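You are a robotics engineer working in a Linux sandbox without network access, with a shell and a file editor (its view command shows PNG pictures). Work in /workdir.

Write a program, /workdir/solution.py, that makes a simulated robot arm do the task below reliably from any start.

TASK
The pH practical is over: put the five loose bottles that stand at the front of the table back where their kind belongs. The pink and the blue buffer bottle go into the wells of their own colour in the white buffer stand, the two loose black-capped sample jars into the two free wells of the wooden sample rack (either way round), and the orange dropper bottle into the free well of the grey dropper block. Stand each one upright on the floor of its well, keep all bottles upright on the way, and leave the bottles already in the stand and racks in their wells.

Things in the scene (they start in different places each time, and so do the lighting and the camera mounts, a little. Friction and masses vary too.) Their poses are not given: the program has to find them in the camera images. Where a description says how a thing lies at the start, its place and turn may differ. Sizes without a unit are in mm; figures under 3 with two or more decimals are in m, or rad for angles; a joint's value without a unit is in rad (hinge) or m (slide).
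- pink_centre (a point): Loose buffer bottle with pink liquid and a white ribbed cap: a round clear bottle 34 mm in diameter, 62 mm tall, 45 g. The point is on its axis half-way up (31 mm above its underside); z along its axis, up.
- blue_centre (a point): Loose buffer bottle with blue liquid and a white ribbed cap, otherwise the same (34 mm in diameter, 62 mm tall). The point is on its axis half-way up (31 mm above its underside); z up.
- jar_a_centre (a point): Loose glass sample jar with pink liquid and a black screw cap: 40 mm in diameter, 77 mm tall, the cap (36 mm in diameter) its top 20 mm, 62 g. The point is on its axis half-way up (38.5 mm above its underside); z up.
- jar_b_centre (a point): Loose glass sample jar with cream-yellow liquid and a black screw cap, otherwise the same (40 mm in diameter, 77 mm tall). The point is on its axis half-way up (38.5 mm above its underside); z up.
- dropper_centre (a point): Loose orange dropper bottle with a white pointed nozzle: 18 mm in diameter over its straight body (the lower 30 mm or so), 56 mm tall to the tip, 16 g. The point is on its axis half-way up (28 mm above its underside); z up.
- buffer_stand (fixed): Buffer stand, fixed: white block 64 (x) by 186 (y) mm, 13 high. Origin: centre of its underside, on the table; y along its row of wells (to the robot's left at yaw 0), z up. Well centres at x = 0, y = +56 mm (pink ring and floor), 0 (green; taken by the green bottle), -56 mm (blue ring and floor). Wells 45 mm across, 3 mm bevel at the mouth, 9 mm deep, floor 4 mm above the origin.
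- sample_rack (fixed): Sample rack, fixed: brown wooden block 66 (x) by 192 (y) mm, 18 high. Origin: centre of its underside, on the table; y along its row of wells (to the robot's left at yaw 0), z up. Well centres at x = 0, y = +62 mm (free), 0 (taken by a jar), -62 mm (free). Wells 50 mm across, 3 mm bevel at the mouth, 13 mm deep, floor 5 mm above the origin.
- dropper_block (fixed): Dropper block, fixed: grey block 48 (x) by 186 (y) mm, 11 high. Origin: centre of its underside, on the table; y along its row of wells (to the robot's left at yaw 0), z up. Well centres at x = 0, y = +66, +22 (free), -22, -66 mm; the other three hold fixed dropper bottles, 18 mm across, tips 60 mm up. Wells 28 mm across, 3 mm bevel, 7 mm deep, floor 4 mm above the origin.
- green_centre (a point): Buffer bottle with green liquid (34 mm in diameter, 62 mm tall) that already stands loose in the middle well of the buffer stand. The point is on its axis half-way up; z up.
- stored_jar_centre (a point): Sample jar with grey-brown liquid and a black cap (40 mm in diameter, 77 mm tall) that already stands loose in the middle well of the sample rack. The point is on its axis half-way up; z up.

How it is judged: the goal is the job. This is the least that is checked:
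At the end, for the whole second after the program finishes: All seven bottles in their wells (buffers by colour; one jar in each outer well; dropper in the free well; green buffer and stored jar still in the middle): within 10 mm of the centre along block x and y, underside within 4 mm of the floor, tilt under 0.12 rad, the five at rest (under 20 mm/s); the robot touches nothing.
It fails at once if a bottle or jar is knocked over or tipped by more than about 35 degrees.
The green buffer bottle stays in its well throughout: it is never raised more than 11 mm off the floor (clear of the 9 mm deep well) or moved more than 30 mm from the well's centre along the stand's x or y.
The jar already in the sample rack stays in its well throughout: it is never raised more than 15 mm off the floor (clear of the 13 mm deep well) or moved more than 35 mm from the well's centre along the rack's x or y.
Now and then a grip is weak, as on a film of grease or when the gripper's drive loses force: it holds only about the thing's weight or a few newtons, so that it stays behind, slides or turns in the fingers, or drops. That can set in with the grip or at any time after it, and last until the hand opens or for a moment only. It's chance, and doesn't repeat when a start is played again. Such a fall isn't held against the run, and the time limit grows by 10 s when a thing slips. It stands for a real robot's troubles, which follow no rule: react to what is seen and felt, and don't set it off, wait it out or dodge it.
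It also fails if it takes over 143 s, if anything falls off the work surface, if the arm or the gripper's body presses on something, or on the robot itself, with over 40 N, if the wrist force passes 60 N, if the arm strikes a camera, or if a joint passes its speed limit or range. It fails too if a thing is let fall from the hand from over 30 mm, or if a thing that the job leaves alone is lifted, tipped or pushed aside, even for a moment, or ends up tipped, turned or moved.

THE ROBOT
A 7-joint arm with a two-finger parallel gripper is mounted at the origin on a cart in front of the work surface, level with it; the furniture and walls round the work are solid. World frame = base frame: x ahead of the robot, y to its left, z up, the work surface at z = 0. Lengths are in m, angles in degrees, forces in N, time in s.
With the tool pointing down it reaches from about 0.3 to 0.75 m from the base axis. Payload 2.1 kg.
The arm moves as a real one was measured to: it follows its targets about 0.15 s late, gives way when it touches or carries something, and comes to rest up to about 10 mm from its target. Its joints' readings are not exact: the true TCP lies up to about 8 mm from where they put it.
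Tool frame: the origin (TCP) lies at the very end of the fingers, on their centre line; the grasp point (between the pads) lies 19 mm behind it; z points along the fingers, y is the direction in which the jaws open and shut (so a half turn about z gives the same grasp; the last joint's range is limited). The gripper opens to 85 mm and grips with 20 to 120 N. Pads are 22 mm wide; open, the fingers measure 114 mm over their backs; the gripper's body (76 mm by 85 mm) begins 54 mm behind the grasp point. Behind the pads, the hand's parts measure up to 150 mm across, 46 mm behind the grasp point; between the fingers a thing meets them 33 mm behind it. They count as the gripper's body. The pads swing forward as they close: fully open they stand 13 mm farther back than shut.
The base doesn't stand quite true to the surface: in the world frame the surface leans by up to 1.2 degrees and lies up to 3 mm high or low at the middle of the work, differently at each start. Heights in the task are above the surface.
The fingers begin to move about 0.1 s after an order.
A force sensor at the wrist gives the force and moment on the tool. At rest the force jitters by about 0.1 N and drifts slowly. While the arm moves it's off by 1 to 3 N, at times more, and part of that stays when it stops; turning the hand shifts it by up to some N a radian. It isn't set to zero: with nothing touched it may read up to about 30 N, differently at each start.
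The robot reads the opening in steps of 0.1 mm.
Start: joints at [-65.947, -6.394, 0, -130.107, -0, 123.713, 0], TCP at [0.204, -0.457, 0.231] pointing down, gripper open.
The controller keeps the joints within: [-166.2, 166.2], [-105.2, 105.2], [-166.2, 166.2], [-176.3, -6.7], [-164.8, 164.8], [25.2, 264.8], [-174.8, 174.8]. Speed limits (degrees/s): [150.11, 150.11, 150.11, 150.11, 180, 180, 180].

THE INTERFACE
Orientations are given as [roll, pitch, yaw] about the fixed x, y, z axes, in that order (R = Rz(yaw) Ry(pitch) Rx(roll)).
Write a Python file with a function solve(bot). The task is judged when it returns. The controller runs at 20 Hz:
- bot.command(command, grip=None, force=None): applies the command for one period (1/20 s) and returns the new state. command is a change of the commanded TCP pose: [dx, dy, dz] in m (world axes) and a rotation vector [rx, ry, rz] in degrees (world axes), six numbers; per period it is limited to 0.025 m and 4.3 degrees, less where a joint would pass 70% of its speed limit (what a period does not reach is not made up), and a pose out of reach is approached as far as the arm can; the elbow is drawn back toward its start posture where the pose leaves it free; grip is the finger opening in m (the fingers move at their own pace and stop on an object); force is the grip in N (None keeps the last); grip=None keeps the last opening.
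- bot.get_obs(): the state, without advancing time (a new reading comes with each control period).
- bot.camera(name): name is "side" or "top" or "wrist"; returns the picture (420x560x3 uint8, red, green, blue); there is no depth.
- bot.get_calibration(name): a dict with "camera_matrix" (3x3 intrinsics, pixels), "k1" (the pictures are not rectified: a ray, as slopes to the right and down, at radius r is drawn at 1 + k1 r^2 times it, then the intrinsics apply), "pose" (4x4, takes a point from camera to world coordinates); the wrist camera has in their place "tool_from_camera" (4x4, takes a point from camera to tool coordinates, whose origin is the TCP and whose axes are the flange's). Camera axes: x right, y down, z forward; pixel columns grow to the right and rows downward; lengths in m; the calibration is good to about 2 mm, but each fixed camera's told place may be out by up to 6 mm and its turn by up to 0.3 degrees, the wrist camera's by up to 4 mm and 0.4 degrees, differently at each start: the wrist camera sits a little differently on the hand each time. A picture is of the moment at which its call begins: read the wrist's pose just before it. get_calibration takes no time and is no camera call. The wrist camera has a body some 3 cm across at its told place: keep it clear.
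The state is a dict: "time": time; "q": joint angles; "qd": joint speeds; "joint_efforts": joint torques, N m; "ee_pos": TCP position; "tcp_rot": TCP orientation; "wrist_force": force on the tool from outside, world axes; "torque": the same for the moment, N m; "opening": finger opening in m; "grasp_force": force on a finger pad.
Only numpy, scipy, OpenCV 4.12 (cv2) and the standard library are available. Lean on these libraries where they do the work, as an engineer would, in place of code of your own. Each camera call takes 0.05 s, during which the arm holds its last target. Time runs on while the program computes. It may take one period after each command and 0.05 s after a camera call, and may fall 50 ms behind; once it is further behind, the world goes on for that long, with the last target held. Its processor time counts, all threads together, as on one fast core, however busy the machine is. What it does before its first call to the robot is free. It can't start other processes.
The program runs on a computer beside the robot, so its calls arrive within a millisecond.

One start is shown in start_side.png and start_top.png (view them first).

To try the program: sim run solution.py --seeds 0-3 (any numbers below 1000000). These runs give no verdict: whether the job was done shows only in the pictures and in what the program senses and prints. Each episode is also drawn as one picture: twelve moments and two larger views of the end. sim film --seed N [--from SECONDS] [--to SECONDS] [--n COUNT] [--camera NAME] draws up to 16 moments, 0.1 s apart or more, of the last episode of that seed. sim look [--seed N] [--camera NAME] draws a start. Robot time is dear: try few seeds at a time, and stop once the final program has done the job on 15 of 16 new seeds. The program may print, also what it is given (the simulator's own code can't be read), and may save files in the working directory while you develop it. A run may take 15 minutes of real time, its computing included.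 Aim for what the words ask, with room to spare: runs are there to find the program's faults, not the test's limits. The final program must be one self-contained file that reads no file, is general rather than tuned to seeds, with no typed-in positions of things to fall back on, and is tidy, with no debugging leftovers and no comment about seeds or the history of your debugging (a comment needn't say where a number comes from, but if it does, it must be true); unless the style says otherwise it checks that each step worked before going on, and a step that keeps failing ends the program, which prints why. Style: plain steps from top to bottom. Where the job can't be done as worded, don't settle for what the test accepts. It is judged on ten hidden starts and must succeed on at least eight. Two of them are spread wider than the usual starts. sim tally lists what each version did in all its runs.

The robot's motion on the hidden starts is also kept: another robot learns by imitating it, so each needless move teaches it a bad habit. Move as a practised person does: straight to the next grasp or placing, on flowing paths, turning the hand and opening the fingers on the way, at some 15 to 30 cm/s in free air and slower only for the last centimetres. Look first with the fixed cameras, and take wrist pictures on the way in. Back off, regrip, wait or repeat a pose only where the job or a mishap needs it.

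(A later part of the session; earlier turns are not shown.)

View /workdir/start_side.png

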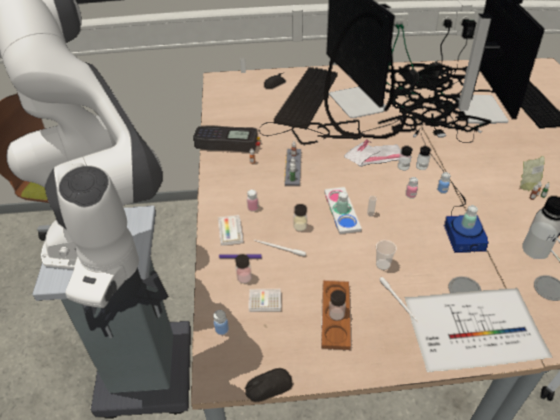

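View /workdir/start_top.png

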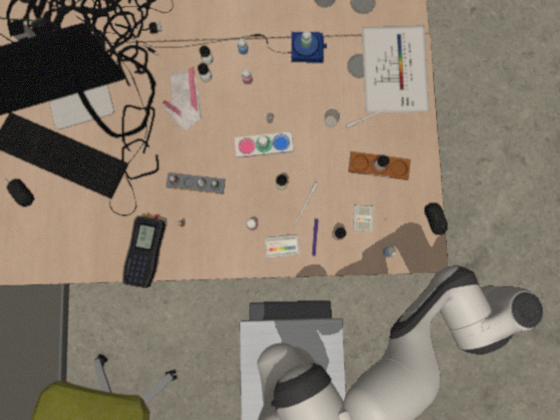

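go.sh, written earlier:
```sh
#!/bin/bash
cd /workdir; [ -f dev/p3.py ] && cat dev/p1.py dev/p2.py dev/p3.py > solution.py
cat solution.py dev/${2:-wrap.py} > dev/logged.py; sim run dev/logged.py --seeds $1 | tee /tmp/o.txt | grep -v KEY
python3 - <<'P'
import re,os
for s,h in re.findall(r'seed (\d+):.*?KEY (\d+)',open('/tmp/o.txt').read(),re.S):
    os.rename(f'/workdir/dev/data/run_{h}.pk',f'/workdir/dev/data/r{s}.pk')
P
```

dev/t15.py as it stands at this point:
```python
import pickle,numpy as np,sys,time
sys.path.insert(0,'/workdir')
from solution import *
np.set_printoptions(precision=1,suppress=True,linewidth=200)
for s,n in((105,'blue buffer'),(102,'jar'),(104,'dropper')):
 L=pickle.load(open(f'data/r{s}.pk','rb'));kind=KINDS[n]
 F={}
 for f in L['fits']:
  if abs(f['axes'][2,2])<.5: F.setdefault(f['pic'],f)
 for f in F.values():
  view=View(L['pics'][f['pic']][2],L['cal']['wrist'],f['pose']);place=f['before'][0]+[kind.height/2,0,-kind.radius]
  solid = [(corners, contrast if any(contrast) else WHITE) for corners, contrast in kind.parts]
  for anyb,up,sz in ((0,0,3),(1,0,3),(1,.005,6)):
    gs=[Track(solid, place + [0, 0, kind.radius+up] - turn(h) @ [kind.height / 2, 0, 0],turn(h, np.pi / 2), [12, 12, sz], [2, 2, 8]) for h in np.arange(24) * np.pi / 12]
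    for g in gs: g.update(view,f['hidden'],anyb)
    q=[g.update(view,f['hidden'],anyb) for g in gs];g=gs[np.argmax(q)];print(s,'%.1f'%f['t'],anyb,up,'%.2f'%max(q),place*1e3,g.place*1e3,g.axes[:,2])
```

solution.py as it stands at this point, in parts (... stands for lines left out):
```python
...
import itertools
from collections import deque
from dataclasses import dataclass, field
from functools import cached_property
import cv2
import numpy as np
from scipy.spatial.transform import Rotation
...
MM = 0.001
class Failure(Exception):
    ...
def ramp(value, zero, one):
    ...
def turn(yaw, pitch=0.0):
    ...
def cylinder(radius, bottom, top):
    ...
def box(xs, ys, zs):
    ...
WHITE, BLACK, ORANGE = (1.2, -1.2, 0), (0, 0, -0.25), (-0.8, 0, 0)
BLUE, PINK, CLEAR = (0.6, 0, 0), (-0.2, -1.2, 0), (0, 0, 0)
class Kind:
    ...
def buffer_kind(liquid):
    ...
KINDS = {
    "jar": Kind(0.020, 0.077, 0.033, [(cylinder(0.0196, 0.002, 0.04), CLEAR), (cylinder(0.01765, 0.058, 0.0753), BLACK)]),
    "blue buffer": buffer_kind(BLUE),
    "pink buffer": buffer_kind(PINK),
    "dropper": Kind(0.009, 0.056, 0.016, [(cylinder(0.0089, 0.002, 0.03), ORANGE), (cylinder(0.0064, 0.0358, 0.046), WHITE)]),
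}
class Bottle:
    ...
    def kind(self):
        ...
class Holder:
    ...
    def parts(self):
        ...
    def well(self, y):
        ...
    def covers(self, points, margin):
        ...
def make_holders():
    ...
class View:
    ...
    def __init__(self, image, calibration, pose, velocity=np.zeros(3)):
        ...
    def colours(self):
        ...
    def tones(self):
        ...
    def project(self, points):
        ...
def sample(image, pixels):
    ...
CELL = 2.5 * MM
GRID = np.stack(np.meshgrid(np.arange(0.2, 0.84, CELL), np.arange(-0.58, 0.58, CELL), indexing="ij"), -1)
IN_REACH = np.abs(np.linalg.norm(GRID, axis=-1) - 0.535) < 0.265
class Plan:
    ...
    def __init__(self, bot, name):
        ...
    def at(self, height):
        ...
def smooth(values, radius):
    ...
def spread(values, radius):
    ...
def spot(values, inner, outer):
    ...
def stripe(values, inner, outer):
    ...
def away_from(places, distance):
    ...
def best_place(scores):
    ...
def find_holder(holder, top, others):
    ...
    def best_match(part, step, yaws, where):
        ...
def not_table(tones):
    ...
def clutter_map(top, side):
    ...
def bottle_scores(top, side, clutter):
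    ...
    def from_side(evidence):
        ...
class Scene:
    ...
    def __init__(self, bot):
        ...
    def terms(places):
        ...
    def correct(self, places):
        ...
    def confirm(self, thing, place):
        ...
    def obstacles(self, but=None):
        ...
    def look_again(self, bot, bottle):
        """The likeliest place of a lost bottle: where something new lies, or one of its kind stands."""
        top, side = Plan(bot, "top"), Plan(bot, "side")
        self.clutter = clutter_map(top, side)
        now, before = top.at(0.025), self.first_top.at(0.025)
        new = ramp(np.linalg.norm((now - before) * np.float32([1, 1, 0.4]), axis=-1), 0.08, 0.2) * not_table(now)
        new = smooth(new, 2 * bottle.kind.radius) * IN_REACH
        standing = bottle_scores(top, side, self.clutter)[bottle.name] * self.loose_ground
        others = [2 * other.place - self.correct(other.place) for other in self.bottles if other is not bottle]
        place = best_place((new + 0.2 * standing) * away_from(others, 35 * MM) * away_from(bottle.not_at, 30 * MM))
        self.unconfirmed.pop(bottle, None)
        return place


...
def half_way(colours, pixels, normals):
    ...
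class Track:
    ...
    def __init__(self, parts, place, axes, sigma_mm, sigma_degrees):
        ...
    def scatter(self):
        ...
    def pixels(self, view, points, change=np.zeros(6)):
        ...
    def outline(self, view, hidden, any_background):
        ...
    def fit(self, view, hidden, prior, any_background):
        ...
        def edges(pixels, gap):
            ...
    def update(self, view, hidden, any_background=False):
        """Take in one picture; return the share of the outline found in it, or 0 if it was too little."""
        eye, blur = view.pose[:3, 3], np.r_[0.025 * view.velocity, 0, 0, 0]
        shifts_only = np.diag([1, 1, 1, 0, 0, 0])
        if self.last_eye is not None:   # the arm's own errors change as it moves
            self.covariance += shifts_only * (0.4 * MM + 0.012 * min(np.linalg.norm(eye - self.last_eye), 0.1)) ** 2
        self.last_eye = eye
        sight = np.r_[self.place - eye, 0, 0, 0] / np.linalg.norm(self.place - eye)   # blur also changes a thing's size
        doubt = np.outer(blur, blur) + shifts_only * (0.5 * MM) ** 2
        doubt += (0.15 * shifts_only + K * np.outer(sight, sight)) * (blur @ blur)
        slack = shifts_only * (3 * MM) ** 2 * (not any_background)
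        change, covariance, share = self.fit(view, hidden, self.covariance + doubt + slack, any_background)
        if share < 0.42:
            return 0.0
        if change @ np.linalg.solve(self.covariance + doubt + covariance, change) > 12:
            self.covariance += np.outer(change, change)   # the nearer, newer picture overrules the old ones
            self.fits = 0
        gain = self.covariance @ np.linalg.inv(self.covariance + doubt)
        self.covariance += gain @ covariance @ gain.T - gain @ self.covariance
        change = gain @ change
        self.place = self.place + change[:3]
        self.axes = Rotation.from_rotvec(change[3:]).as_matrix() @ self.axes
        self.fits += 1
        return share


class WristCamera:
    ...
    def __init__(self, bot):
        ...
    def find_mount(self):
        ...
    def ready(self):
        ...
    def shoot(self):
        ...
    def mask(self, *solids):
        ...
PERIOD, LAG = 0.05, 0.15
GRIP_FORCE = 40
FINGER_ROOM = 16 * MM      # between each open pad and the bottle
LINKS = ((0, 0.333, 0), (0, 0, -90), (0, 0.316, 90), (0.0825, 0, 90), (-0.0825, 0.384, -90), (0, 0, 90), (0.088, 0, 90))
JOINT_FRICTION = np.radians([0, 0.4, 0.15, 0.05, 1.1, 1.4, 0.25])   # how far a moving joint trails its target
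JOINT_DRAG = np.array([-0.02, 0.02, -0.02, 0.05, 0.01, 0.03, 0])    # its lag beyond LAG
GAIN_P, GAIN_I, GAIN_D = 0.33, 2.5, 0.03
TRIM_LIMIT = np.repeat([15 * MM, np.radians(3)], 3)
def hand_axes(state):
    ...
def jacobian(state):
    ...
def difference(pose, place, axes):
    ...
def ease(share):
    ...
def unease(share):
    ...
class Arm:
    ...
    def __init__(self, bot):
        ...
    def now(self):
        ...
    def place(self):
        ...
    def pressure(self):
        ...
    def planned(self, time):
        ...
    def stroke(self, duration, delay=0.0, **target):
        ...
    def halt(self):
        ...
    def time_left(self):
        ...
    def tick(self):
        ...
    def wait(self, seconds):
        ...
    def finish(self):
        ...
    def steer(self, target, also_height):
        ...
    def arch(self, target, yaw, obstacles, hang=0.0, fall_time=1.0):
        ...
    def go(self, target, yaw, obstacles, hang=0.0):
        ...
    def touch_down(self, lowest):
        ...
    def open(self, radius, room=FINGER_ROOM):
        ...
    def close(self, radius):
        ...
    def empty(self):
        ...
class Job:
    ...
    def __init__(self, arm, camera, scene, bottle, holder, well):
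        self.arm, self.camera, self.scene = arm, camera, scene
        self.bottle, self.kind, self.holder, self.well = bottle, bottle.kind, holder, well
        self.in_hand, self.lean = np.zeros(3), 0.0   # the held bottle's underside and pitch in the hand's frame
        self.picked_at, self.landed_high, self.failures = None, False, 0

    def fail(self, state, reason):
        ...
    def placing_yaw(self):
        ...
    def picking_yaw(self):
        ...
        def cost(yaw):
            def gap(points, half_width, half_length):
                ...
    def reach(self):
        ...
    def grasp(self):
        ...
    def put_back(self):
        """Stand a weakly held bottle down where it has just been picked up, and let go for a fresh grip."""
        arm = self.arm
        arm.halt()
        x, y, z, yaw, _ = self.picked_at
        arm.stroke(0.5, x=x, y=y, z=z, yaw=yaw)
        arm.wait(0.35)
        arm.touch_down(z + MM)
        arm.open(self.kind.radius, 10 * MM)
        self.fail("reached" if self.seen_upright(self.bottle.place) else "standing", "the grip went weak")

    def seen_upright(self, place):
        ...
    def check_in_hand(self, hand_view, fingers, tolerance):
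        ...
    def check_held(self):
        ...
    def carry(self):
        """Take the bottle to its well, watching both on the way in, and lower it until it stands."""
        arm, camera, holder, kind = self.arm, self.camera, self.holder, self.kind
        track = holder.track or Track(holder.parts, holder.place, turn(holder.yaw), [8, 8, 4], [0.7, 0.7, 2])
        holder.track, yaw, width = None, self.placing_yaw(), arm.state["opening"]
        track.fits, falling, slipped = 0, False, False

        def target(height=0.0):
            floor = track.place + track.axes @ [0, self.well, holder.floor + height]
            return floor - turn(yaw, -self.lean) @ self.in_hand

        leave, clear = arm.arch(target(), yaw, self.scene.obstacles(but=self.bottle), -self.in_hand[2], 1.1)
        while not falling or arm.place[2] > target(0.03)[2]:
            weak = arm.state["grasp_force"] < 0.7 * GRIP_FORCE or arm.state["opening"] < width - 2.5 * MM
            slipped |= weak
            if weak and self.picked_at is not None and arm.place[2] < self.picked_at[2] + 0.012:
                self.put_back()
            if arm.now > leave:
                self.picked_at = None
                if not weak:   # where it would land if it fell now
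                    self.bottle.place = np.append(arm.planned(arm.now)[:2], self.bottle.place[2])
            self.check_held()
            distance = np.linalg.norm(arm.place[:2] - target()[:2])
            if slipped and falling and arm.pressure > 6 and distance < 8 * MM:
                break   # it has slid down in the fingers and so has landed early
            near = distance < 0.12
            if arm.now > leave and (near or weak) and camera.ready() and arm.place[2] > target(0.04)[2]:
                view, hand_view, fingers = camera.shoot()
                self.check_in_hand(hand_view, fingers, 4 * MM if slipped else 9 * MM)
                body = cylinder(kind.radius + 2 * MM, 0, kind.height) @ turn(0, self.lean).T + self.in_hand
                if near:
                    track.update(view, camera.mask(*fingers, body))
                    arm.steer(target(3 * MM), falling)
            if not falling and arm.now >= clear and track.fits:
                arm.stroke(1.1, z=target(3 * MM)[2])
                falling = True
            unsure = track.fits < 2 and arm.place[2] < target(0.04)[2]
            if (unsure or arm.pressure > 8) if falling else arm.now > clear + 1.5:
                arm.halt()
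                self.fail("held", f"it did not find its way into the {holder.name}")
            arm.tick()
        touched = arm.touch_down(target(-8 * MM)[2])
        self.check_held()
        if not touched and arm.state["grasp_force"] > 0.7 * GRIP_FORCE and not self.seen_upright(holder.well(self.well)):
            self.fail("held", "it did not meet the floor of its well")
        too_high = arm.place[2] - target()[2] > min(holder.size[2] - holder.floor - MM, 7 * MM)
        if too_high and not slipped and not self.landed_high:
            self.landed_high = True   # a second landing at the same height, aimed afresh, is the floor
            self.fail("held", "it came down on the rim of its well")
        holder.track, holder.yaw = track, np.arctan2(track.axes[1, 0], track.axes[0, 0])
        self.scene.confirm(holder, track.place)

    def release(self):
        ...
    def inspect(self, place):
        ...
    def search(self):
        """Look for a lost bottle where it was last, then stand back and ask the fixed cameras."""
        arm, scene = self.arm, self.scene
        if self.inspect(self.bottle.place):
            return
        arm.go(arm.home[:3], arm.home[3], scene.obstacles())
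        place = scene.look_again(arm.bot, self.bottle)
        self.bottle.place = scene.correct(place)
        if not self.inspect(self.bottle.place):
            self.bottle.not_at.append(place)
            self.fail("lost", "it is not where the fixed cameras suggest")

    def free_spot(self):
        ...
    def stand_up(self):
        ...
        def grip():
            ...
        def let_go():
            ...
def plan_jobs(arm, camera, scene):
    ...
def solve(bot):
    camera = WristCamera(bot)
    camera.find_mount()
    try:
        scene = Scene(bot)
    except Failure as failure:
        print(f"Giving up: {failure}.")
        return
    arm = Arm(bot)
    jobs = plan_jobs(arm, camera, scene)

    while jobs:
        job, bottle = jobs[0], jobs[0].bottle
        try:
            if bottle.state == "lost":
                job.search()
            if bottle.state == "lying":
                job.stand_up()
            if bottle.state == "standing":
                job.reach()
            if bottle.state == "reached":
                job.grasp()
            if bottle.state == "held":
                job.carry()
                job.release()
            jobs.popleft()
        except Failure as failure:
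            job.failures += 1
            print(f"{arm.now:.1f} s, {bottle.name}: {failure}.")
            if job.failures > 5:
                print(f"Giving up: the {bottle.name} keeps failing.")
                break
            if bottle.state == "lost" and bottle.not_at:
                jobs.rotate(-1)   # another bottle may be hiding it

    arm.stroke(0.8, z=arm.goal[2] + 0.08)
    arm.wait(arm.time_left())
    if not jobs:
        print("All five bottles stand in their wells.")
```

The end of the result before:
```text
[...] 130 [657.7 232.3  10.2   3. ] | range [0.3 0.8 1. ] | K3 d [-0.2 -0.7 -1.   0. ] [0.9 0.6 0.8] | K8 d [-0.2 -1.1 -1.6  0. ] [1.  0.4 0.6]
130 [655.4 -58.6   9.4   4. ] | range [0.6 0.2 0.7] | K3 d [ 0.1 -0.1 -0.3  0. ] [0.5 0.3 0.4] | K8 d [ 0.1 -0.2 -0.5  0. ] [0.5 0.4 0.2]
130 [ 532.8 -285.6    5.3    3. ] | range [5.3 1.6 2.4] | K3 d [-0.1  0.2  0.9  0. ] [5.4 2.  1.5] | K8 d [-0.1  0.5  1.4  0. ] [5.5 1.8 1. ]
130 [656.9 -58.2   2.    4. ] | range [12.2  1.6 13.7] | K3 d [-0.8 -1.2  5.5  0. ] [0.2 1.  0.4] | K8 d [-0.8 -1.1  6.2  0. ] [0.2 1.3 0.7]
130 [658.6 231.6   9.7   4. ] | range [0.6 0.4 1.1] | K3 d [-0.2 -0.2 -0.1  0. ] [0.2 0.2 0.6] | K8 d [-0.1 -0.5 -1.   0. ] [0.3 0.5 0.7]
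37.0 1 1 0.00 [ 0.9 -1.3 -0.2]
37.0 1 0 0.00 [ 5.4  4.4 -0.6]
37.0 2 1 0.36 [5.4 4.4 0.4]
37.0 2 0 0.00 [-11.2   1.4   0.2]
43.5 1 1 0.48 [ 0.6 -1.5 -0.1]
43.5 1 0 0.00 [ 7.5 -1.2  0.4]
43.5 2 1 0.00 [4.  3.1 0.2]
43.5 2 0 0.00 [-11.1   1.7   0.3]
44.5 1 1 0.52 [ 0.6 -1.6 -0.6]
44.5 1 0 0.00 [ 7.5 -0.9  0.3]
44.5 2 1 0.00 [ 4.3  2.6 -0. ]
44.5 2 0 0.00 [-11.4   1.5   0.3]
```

```bash
cd /workdir; python3 - <<'E'
s=open('solution.py').read()
def rep(a,b):
    global s
    assert s.count(a)==1,a
    s=s.replace(a,b)
rep("K * np.outer","2.5 * np.outer")
rep("holder.floor - MM, 7 * MM)","holder.floor - MM, 8.5 * MM)")
rep('''        arm.open(self.kind.radius, 10 * MM)
''','''        arm.stroke(0.3, 0.15, x=x, y=y, z=z)
        arm.open(self.kind.radius, 10 * MM)
        arm.finish()
''')
rep('''        place = best_place((new + 0.2 * standing) * away_from(others, 35 * MM) * away_from(bottle.not_at, 30 * MM))
        self.unconfirmed.pop(bottle, None)
        return place
''','''        scores = (new + 0.2 * standing) * away_from(others, 35 * MM) * away_from(bottle.not_at, 30 * MM)
        self.unconfirmed.pop(bottle, None)
        return best_place(scores) if scores.max() > 0.1 else None
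''')
rep('''or one of its kind stands."""''','''or one of its kind stands; or None."""''')
rep('''        self.bottle.place = scene.correct(place)
''','''        if place is None:
            self.fail("lost", "the fixed cameras do not see it")
        self.bottle.place = scene.correct(place)
''')
rep('''            if bottle.state == "lost" and bottle.not_at:
                jobs.rotate(-1)   # another bottle may be hiding it
''','''            if bottle.state == "lost" and job.searched:
                jobs.rotate(-1)   # another bottle may be hiding it
''')
rep("self.picked_at, self.landed_high, self.failures = None, False, 0","self.picked_at, self.landed_high, self.searched, self.failures = None, False, False, 0")
rep('''        arm.go(arm.home[:3], arm.home[3], scene.obstacles())
''','''        arm.go(arm.home[:3], arm.home[3], scene.obstacles())
        self.searched = True
''')
open('solution.py','w').write(s)
E
cd dev; cat > t19.py <<'E'
import pickle,numpy as np,sys
sys.path.insert(0,'/workdir')
from solution import *
for s,n in((102,'jar'),(104,'dropper'),(125,'jar'),(105,'blue buffer')):
  L=pickle.load(open(f'data/r{s}.pk','rb'));T=[p for p in L['pics'] if p[0]=='top']
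  class B:
    def __init__(s,i): s.i=i
    def camera(s,n): return s.i
    def get_calibration(s,n): return L['cal'][n]
  a=Plan(B(T[0][2]),'top').at(.025);now=Plan(B(T[1][2]),'top').at(.025)
  new=smooth(ramp(np.linalg.norm((now - a) * np.float32([1, 1, 0.4]), axis=-1), 0.08, 0.2) * not_table(now),2*KINDS[n].radius)*IN_REACH
  o=[]
  for i in range(7): p=best_place(new);o.append('%.2f(%d,%d)'%(new.max(),*p[:2]*1e3));new*=away_from([p],.045)
  print(s,n,*o)
E
python3 t19.py
```

```text
102 jar 0.36(612,-265) 0.30(585,64) 0.23(200,-472) 0.16(225,-510) 0.14(250,-547) 0.11(202,-427) 0.10(282,-515)
104 dropper 0.88(552,-212) 0.87(652,24) 0.66(530,302) 0.57(200,-470) 0.36(252,-545) 0.36(215,-512) 0.29(277,-507)
125 jar 0.42(695,-92) 0.30(595,-192) 0.30(685,17) 0.27(200,-490) 0.19(215,-532) 0.13(200,-575) 0.12(260,-540)
105 blue buffer 0.57(710,202) 0.52(717,77) 0.52(525,-110) 0.45(537,0) 0.33(200,-480) 0.28(230,-560) 0.21(270,-537)
```

```bash
cd /workdir; python3 - <<'E'
s=open('solution.py').read()
a=s.index("        others = [2 * other.place"); b=s.index("        self.unconfirmed.pop(bottle, None)")
s=s[:a]+'''        scores = (new + 0.2 * standing) * away_from(bottle.not_at, 30 * MM) * away_from([bot.get_obs()["ee_pos"]], 0.12)
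        for other in self.bottles:
            if other is not bottle:
                seen_at = 2 * other.place - self.correct(other.place)
                scores *= away_from([seen_at], other.kind.radius + (35 if other.state == "stored" else 18) * MM)
'''+s[b:]
open('solution.py','w').write(s)
E
dev/go.sh 200-207 | grep -v -e printed -e drawn
```

```text
seed 200: ran (36.46 s, 0.96 s of it while the program computed)
  peaks (forces smoothed over 0.04 s; joint_speed as a share of its limit): {'wrist_N': 7.51, 'joint_speed': 0.41}
    7.8 jar off [ 1.2 -1.6  2.9] sd 1.7 q 0.96
    14.1 pink buffer off [ 1.2 -0.  -1.4] sd 1.7 q 0.69
    20.5 blue buffer off [ 1.  -0.3  0.7] sd 2.9 q 0.74
    28.1 jar off [ 0.3  0.9 -0.4] sd 1.9 q 0.96
    34.0 dropper off [ 0.4 -1.   1.8] sd 1.6 q 0.78
    All five bottles stand in their wells.
    end t=35.0
seed 201: ran (39.63 s, 0.92 s of it while the program computed)
  peaks (forces smoothed over 0.04 s; joint_speed as a share of its limit): {'wrist_N': 14.06, 'joint_speed': 0.37}
    8.9 jar off [ 1.9 -1.2  4.6] sd 1.9 q 1.00
    14.9 pink buffer off [ 0.6 -0.3 -1.7] sd 1.8 q 0.84
    19.6 s, blue buffer: the grip went weak.
    22.9 blue buffer off [0.9 0.6 2.6] sd 2.7 q 0.86
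    30.9 jar off [ 0.3  0.1 -0.3] sd 1.3 q 1.00
    37.3 dropper off [-0.  -0.1  1.6] sd 1.5 q 0.75
    All five bottles stand in their wells.
    end t=38.2
seed 202: ran (38.55 s, 1.1 s of it while the program computed)
  peaks (forces smoothed over 0.04 s; joint_speed as a share of its limit): {'wrist_N': 9.95, 'joint_speed': 0.38}
    6.4 s, jar: the grip went weak.
    10.1 jar off [ 1.  -0.   0.4] sd 1.7 q 1.00
    16.3 jar off [ 0.6 -1.2  0. ] sd 3.9 q 1.00
    22.4 dropper off [-1.3  1.2  0.6] sd 1.6 q 0.68
    29.6 pink buffer off [ 0.7  1.  -0.1] sd 2.1 q 0.94
    36.1 blue buffer off [ 1.5 -0.6  0.1] sd 3.5 q 0.97
    All five bottles stand in their wells.
    end t=37.0
seed 203: ran (38.49 s, 1.09 s of it while the program computed)
  peaks (forces smoothed over 0.04 s; joint_speed as a share of its limit): {'wrist_N': 11.71, 'joint_speed': 0.39}
    5.8 s, pink buffer: the grip went weak.
    The pink buffer has shifted in the fingers.
    8.7 pink buffer off [-0.5 -0.3  4.7] sd 1.6 q 0.77
    16.7 dropper off [1.4 1.4 1.6] sd 1.8 q 0.80
    23.7 jar off [ 0.1 -0.   0.6] sd 1.8 q 0.99
    29.5 blue buffer off [-0.1 -1.5 -0.8] sd 2.0 q 0.94
    36.0 jar off [ 0.3 -0.2  0.9] sd 1.3 q 1.00
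    All five bottles stand in their wells.
    end t=37.0
seed 204: ran (42.12 s, 1.02 s of it while the program computed)
  peaks (forces smoothed over 0.04 s; joint_speed as a share of its limit): {'wrist_N': 14.03, 'joint_speed': 0.49}
    8.4 jar off [ 1.  -0.3  1.2] sd 1.7 q 0.99
    13.6 s, pink buffer: the grip went weak.
    18.5 pink buffer off [ 1.   0.3 -1.9] sd 2.0 q 0.75
    24.9 dropper off [1.1 0.2 2. ] sd 2.4 q 0.85
    31.3 jar off [1.  0.4 1.5] sd 2.5 q 1.00
    35.5 s, blue buffer: the grip went weak.
    39.7 blue buffer off [ 0.8  0.  -1.4] sd 5.7 q 0.75
    All five bottles stand in their wells.
    end t=40.7
seed 205: ran (35.79 s, 0.99 s of it while the program computed)
  peaks (forces smoothed over 0.04 s; joint_speed as a share of its limit): {'wrist_N': 9.56, 'joint_speed': 0.42}
    6.8 dropper off [-0.   0.2 -1.1] sd 1.6 q 0.70
    14.6 jar off [ 1.4 -0.1  1.9] sd 2.0 q 1.00
    20.1 pink buffer off [ 0.9 -0.3 -0.7] sd 1.6 q 0.85
    26.1 jar off [-0.5  1.3  0.4] sd 2.5 q 1.00
    33.4 blue buffer off [ 1.7  0.6 -1.8] sd 3.9 q 0.83
    All five bottles stand in their wells.
    end t=34.3
seed 206: ran (36.16 s, 0.96 s of it while the program computed)
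  peaks (forces smoothed over 0.04 s; joint_speed as a share of its limit): {'wrist_N': 11.1, 'joint_speed': 0.42}
    7.9 pink buffer off [ 0.8 -0.  -1. ] sd 1.7 q 0.91
    14.8 jar off [1.  0.  1.7] sd 1.9 q 0.98
    20.3 jar off [ 0.5 -1.3 -0.4] sd 4.3 q 1.00
    26.6 blue buffer off [ 0.6  0.7 -0. ] sd 4.1 q 0.86
    33.7 dropper off [ 0.6 -0.6  2. ] sd 1.5 q 0.75
    All five bottles stand in their wells.
    end t=34.6
seed 207: ran (41.18 s, 1.08 s of it while the program computed)
  peaks (forces smoothed over 0.04 s; joint_speed as a share of its limit): {'wrist_N': 11.74, 'joint_speed': 0.41}
    8.3 jar off [ 0.6  0.5 -1.5] sd 1.7 q 1.00
    13.2 s, pink buffer: the grip went weak.
    16.8 pink buffer off [ 0.8  0.5 -1. ] sd 1.7 q 0.91
    25.1 jar off [ 1.4 -0.4  0.1] sd 2.8 q 1.00
    32.3 blue buffer off [ 1.1 -0.3 -2.1] sd 2.4 q 0.83
    38.7 dropper off [ 0.8 -0.8 -1.1] sd 1.5 q 0.72
    All five bottles stand in their wells.
    end t=39.6
8 run
```

```bash
cd /workdir/dev; cat > ends.py <<'E'
import pickle,numpy as np,sys,cv2
sys.path.insert(0,'/workdir')
from solution import *
rows=[]
for s in map(int,sys.argv[1:]):
    L=pickle.load(open(f'data/r{s}.pk','rb'));ims=[]
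    last=[f for f in L['fits'] if len(f['parts'][0][0])>8 and f['before'][0][0]>.3 and f['cov'][5,5]<1e-9 and 0<np.abs(L['pics'][f['pic']][1]['opening'])and L['pics'][f['pic']][1]['ee_pos'][2]<.06 and L['pics'][f['pic']][1]['grasp_force']<1 and len(f['parts'])==1]
    for f in last[-7:]:
        ims.append(cv2.resize(L['pics'][f['pic']][2][120:420,180:420],(168,210)))
    ims+=[np.zeros((210,168,3),np.uint8)]*(7-len(ims))
    ims.append(cv2.resize(L['end_side'][120:380,200:460],(210,210)));ims.append(cv2.resize(L['end_top'][110:290,140:450],(362,210)))
    rows.append(cv2.putText(np.hstack(ims),str(s),(3,18),0,.7,(255,255,0),2))
cv2.imwrite('/tmp/e.png',np.vstack(rows)[...,::-1])
E
python3 ends.py 200 201 202 203 204 205 206 207; python3 - <<'E'
import pickle,numpy as np,cv2
for s in range(200,208):
    L=pickle.load(open(f'data/r{s}.pk','rb'));o=[c[1] for c in L['cmd']];g=np.array([x['grasp_force'] for x in o]);t=np.array([x['time'] for x in o])
    k=[i for i in range(1,len(g)-8) if g[i-1]>28 and g[i]<28 and L['steps'][i][4]==0]
    print(s,[('%.1f'%t[i],g[i:i+8].round().astype(int).tolist()) for i in k])
L=pickle.load(open(f'data/r206.pk','rb'));o=[c[1] for c in L['cmd']];t=np.array([x['time'] for x in o]);p=np.array([x['ee_pos'] for x in o]);v=np.linalg.norm(np.diff(p,axis=0),axis=1)/np.diff(t)
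im=np.full((800,1600,3),255,np.uint8);pl=lambda x,y,c:cv2.polylines(im,[np.int32(np.c_[x,y])],False,c,1,cv2.LINE_AA)
for y in(0,.1,.2,.3):pl([0,1600],[390-y*1000]*2,(220,220,220))
pl(t[1:]*45,390-v*1000,(0,0,255));pl(t*45,390-p[:,2]*1000,(255,0,0));pl(t*45,390-np.array([x['opening'] for x in o])*1000,(0,150,0))
pl(800-p[:,1]*1500,790-p[:,2]*1500,(0,0,0));cv2.imwrite('/tmp/m.png',im)
E
```

View /tmp/e.png

View /tmp/m.png

```text
200 []
201 [('18.4', [14, 8, 8, 7, 7, 7, 7, 7])]
202 [('4.9', [11, 8, 44, 44, 44, 44, 44, 44])]
203 [('4.4', [21, 4, 2, 2, 2, 1, 1, 2])]
204 [('11.4', [21, 13, 12, 11, 11, 11, 11, 11]), ('34.1', [10, 7, 6, 6, 6, 6, 6, 6])]
205 []
206 []
207 [('12.0', [21, 8, 7, 7, 7, 7, 7, 7])]
```

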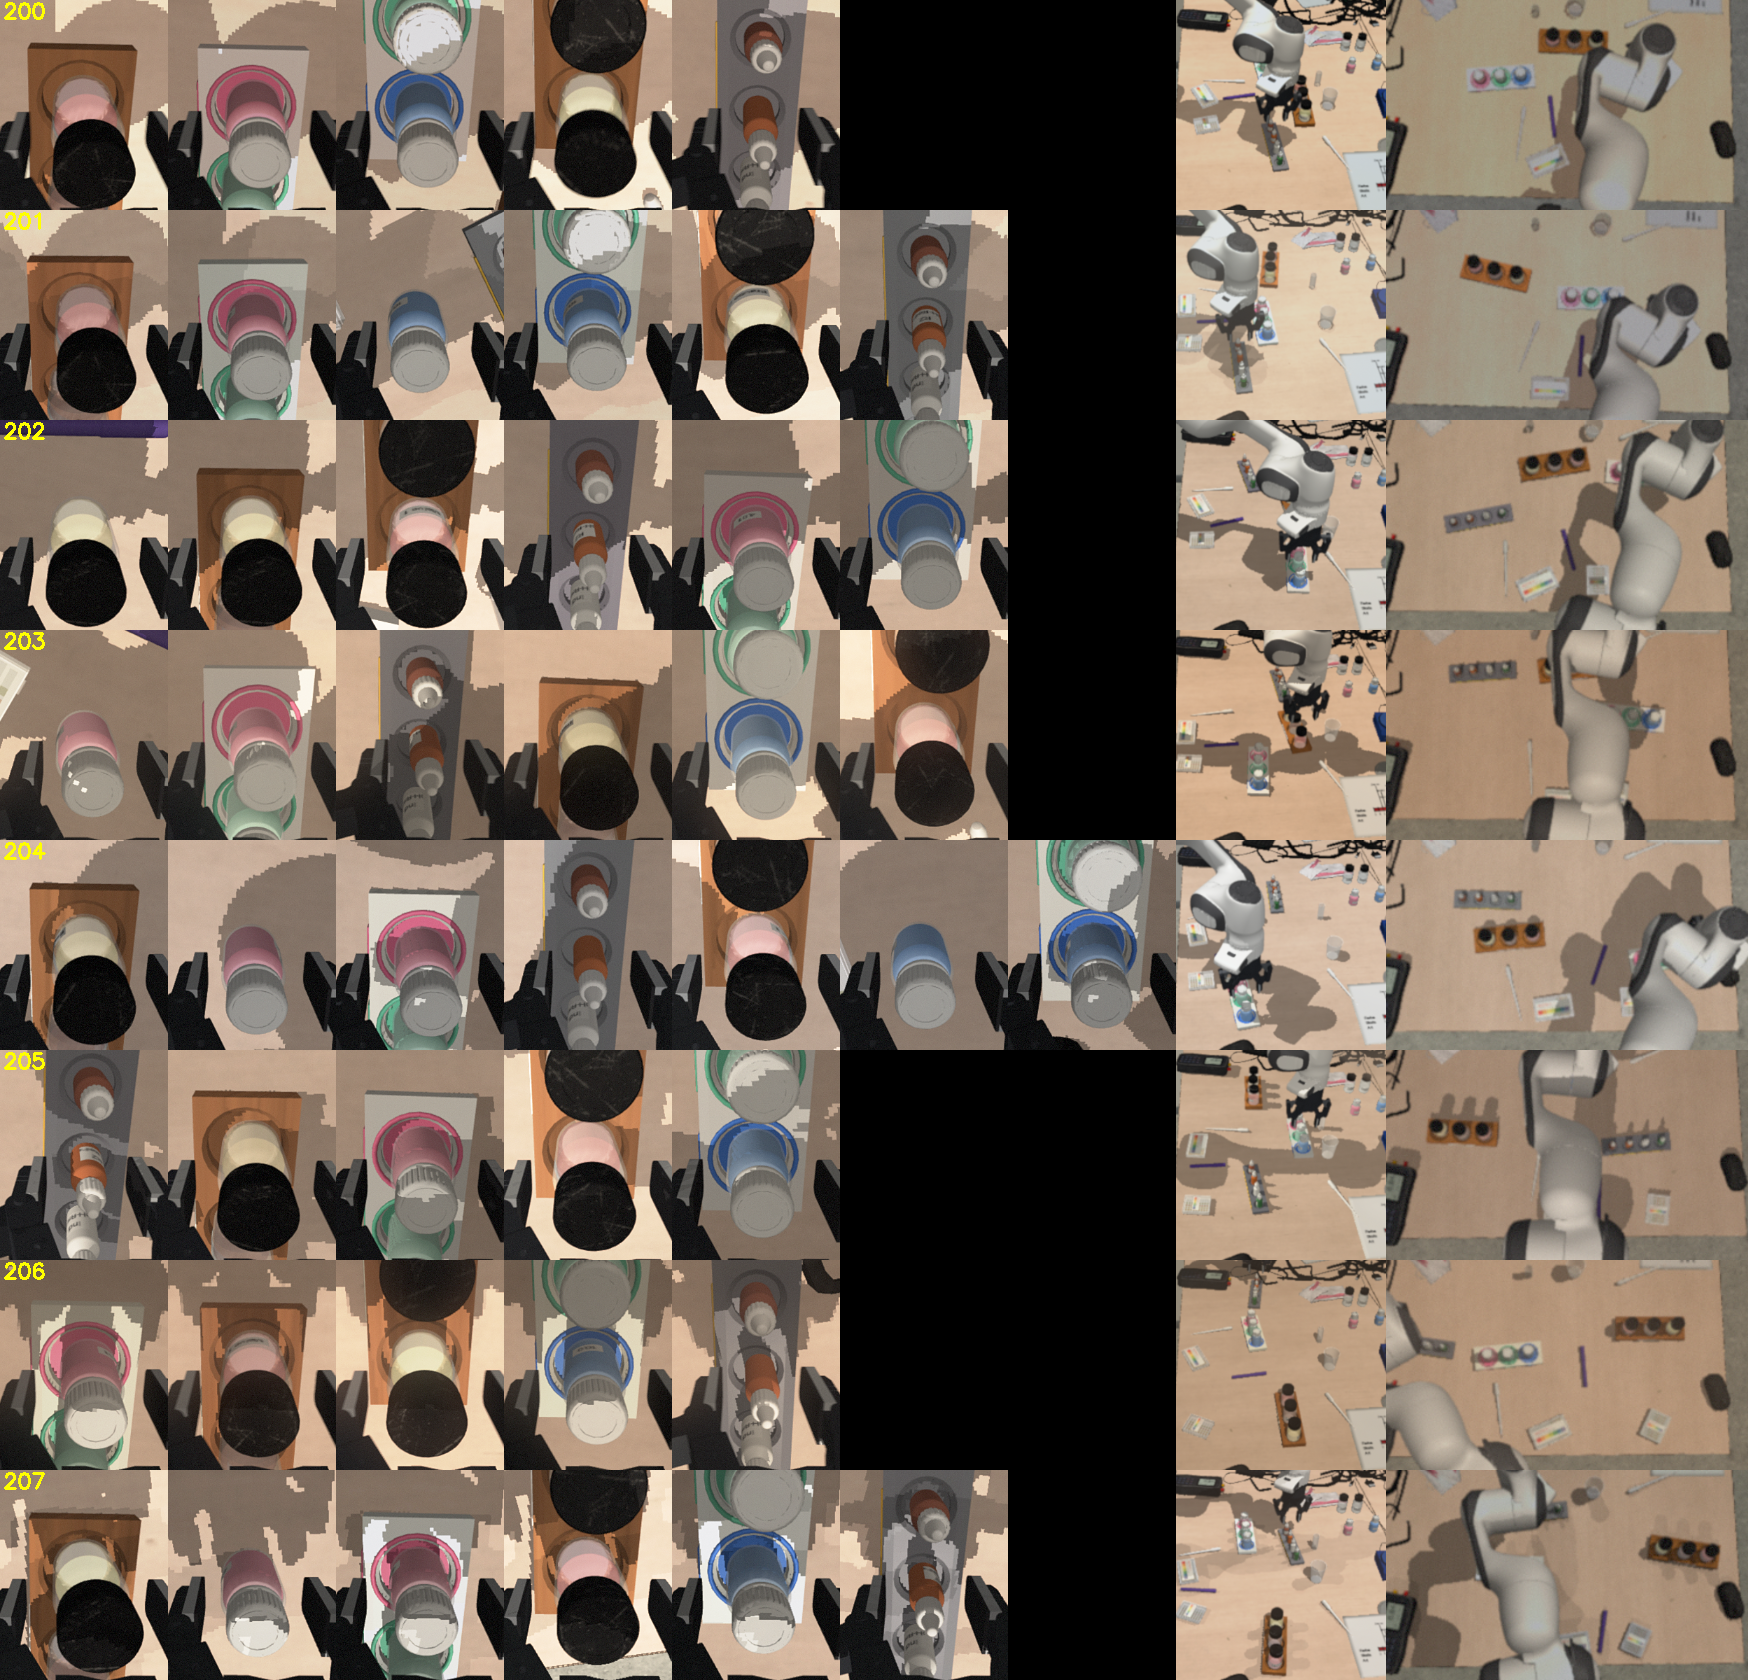

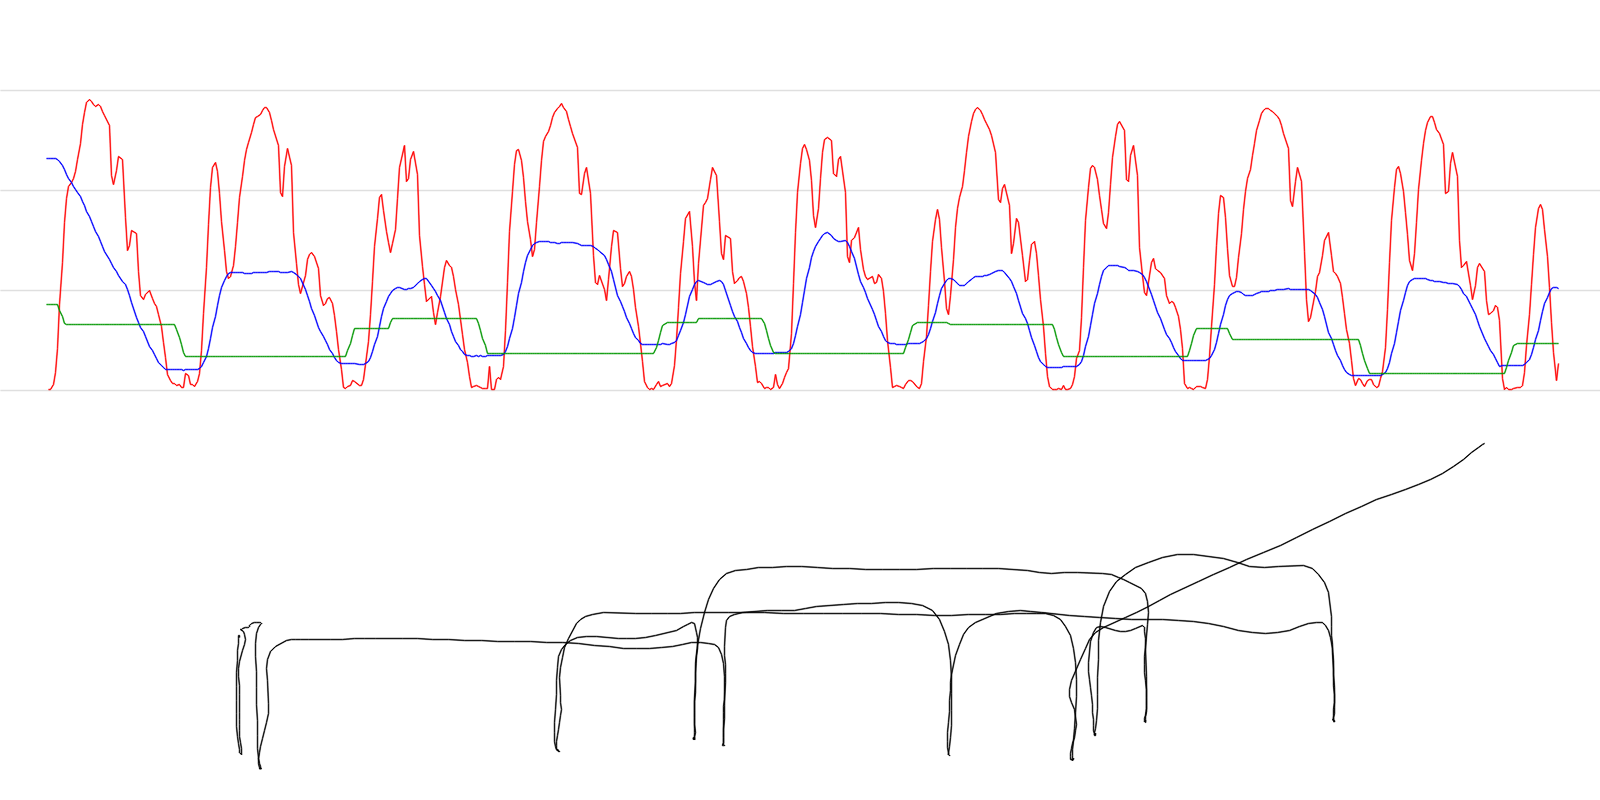

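```bash
cd /workdir; python3 -m pyflakes solution.py; awk 'length>120{print FILENAME":"NR": "length}' solution.py; wc -l solution.py; sed -n '/^def bottle_scores/,/^class Scene/p;/    def reach/,/    # After a mishap/p' solution.py; python3 - <<'E'
import re
s=open('/workdir/solution.py').read()
for n in set(re.findall(r'def (\w+)',s)+re.findall(r'^([A-Z_]+)\b',s,re.M)):
    if len(re.findall(r'\b'+n+r'\b',s))<2: print('unused',n)
E
```

```text
solution.py:62: 122
solution.py:65: 126
solution.py:276: 122
solution.py:574: 122
solution.py:606: 121
solution.py:776: 121
solution.py:837: 121
1025 solution.py
def bottle_scores(top, side, clutter):
    """For each kind, a map of how well both fixed cameras agree that one stands there."""
    def from_side(evidence):
        return spread(evidence, 14 * MM)   # the two cameras disagree by up to about this much

    above, body, low = top.at(0.058), side.at(0.019), top.at(0.03)
    _, patches, stats, _ = cv2.connectedComponentsWithStats(np.uint8(low[..., 2] - low[..., 0] < -0.9))
    big_and_black = (patches > 0) & (stats[:, cv2.CC_STAT_AREA] * CELL ** 2 > 0.005)[patches]
    in_the_open = 1 - spread(np.float32(big_and_black), 22 * MM)   # an instrument's plugs resemble small bottles

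    white_cap = ramp(spot(above[..., 0] - above[..., 1], 10 * MM, 26 * MM), 0, 0.2) * in_the_open
    white_cap *= ramp(smooth(above[..., 1], 8 * MM), -0.28, -0.18)
    side_cap = ramp(smooth(side.at(0.057)[..., 0], 8 * MM), 0.03, 0.2)
    liquids = {"blue buffer": ramp(body[..., 0], 0.3, 0.7) * ramp(body[..., 1], -0.22, -0.12),
               "pink buffer": ramp(body[..., 1], -0.05, -0.2) * ramp(body[..., 0], 0.45, 0.25)}
    scores = {name: white_cap * from_side(side_cap * ramp(stripe(liquid, 12 * MM, 26 * MM), 0, 0.6))
              for name, liquid in liquids.items()}

    black_cap = ramp(spot(-top.at(0.075)[..., 2], 16 * MM, 26 * MM), 0, 1.2)
    darkness = -side.at(0.07)[..., 2]
    side_cap = np.maximum(ramp(stripe(darkness, 12 * MM, 28 * MM), 0, 1), 0.6 * ramp(smooth(darkness, 12 * MM), 0.7, 1.3))
    scores["jar"] = black_cap * from_side(side_cap * ramp(smooth(body[..., 2], 12 * MM), -1.1, -0.7))

    speck = ramp(spot(np.linalg.norm(low * np.float32([1, 1, 0.5]), axis=-1), 9 * MM, 19 * MM), 0, 0.25)
    speck *= ramp(spread(low[..., 0] - low[..., 1], 8 * MM), 0.65, 0.35)   # nothing blue or violet
    alone = ramp(smooth(clutter, 40 * MM), 0.35, 0.2) * in_the_open
    orange = ramp(stripe(ramp(body[..., 0], -0.1, -0.7), 9 * MM, 16 * MM), 0, 0.6)
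    nozzle = 0.4 + 0.6 * ramp(smooth(side.at(0.046)[..., 0], 5 * MM), 0, 0.15)
    scores["dropper"] = speck * alone * from_side(orange * nozzle)
    return {name: smooth(score, 5 * MM) * IN_REACH for name, score in scores.items()}


class Scene:
    def reach(self):
        """Bring the open fingers round the bottle, watching it on the way in."""
        arm, camera, bottle, kind = self.arm, self.camera, self.bottle, self.kind
        track = Track(kind.parts, bottle.place, np.eye(3), [10, 10, 4], [0.7, 0.7, 0])
        grip_point, falling = [0, 0, kind.grip_height], False
        leave, clear = arm.arch(track.place + grip_point, self.picking_yaw(), self.scene.obstacles(), fall_time=1.05)
        while not falling or arm.time_left() > 0:
            if arm.now > leave + LAG:
                arm.grip = 2 * (kind.radius + FINGER_ROOM)
            near = arm.now > leave and np.linalg.norm(arm.place[:2] - track.place[:2]) < 0.12
            above = arm.place[2] > track.place[2] + kind.height - 0.01
            if near and camera.ready() and (above or track.scatter > 2.5 * MM):
                view, _, fingers = camera.shoot()
                if track.update(view, camera.mask(*fingers)):
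                    arm.steer(track.place + grip_point, falling)
            if not falling and arm.now >= clear and track.fits:
                arm.stroke(1.05, z=track.place[2] + kind.grip_height)
                falling = True
            if not falling and arm.now > clear + 1.5:
                self.fail("lost", "it is not where it was expected")
            if falling and arm.pressure > 8:
                arm.halt()
                bottle.place = track.place
                self.fail("standing", "a finger met something on the way down")
            arm.tick()
        self.scene.confirm(bottle, track.place)
        arm.finish()
        bottle.state = "reached"

    def grasp(self):
        arm = self.arm
        if not arm.close(self.kind.radius):
            arm.open(self.kind.radius)
            self.fail("standing", "the fingers did not close on it")
        self.in_hand, self.lean = (self.bottle.place - arm.place) @ hand_axes(arm.state) * [1, 0, 1], 0.0
        self.picked_at, self.bottle.state = arm.goal.copy(), "held"

    def put_back(self):
        """Stand a weakly held bottle down where it has just been picked up, and let go for a fresh grip."""
        arm = self.arm
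        arm.halt()
        x, y, z, yaw, _ = self.picked_at
        arm.stroke(0.5, x=x, y=y, z=z, yaw=yaw)
        arm.wait(0.35)
        arm.touch_down(z + MM)
        arm.stroke(0.3, 0.15, x=x, y=y, z=z)
        arm.open(self.kind.radius, 10 * MM)
        arm.finish()
        self.fail("reached" if self.seen_upright(self.bottle.place) else "standing", "the grip went weak")

    def seen_upright(self, place):
        """Whether a wrist picture shows the cap, or the whole outline, of the bottle standing at that place."""
        view, _, fingers = self.camera.shoot()
        hidden = self.camera.mask(*fingers)
        return any(Track(parts, place, np.eye(3), [3, 3, 2], [2, 2, 0]).update(view, hidden, any_background=True) > least
                   for parts, least in ((self.kind.parts[1:], 0), (self.kind.parts, 0.6)))

    def check_in_hand(self, hand_view, fingers, tolerance):
        """Take note if the bottle has slid or turned in the fingers."""
        track = Track(self.kind.parts, self.in_hand, turn(0, self.lean), [4, 0.5, 7], [0.5, 6, 0])
        if track.update(hand_view, self.camera.mask(*fingers), any_background=True) > 0.65:
            lean = np.arcsin(track.axes[0, 2])
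            if np.linalg.norm(track.place - self.in_hand) > tolerance or abs(lean - self.lean) > np.radians(7):
                print(f"The {self.bottle.name} has shifted in the fingers.")
                self.arm.stroke(0.5, pitch=-lean, z=self.arm.goal[2] + self.in_hand[2] - track.place[2])
                self.in_hand, self.lean = track.place * [1, 0, 1], lean

    def check_held(self):
        if self.arm.empty():
            self.arm.halt()
            self.fail("lost", "it slid out of the fingers")

    def carry(self):
        """Take the bottle to its well, watching both on the way in, and lower it until it stands."""
        arm, camera, holder, kind = self.arm, self.camera, self.holder, self.kind
        track = holder.track or Track(holder.parts, holder.place, turn(holder.yaw), [8, 8, 4], [0.7, 0.7, 2])
        holder.track, yaw, width = None, self.placing_yaw(), arm.state["opening"]
        track.fits, falling, slipped = 0, False, False

        def target(height=0.0):
            floor = track.place + track.axes @ [0, self.well, holder.floor + height]
            return floor - turn(yaw, -self.lean) @ self.in_hand

        leave, clear = arm.arch(target(), yaw, self.scene.obstacles(but=self.bottle), -self.in_hand[2], 1.1)
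        while not falling or arm.place[2] > target(0.03)[2]:
            weak = arm.state["grasp_force"] < 0.7 * GRIP_FORCE or arm.state["opening"] < width - 2.5 * MM
            slipped |= weak
            if weak and self.picked_at is not None and arm.place[2] < self.picked_at[2] + 0.012:
                self.put_back()
            if arm.now > leave:
                self.picked_at = None
                if not weak:   # where it would land if it fell now
                    self.bottle.place = np.append(arm.planned(arm.now)[:2], self.bottle.place[2])
            self.check_held()
            distance = np.linalg.norm(arm.place[:2] - target()[:2])
            if slipped and falling and arm.pressure > 6 and distance < 8 * MM:
                break   # it has slid down in the fingers and so has landed early
            near = distance < 0.12
            if arm.now > leave and (near or weak) and camera.ready() and arm.place[2] > target(0.04)[2]:
                view, hand_view, fingers = camera.shoot()
                self.check_in_hand(hand_view, fingers, 4 * MM if slipped else 9 * MM)
                body = cylinder(kind.radius + 2 * MM, 0, kind.height) @ turn(0, self.lean).T + self.in_hand
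                if near:
                    track.update(view, camera.mask(*fingers, body))
                    arm.steer(target(3 * MM), falling)
            if not falling and arm.now >= clear and track.fits:
                arm.stroke(1.1, z=target(3 * MM)[2])
                falling = True
            unsure = track.fits < 2 and arm.place[2] < target(0.04)[2]
            if (unsure or arm.pressure > 8) if falling else arm.now > clear + 1.5:
                arm.halt()
                self.fail("held", f"it did not find its way into the {holder.name}")
            arm.tick()
        touched = arm.touch_down(target(-8 * MM)[2])
        self.check_held()
        if not touched and arm.state["grasp_force"] > 0.7 * GRIP_FORCE and not self.seen_upright(holder.well(self.well)):
            self.fail("held", "it did not meet the floor of its well")
        too_high = arm.place[2] - target()[2] > min(holder.size[2] - holder.floor - MM, 8.5 * MM)
        if too_high and not slipped and not self.landed_high:
            self.landed_high = True   # a second landing at the same height, aimed afresh, is the floor
            self.fail("held", "it came down on the rim of its well")
        holder.track, holder.yaw = track, np.arctan2(track.axes[1, 0], track.axes[0, 0])
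        self.scene.confirm(holder, track.place)

    def release(self):
        arm = self.arm
        self.bottle.place = self.holder.well(self.well)
        arm.open(self.kind.radius, 14 * MM)
        upright = self.seen_upright(self.bottle.place)
        arm.stroke(0.8, 0.4, pitch=0)
        if not upright:
            self.fail("lost", "it is not seen standing in its well")
        self.bottle.state = "stored"

    # After a mishap.
```

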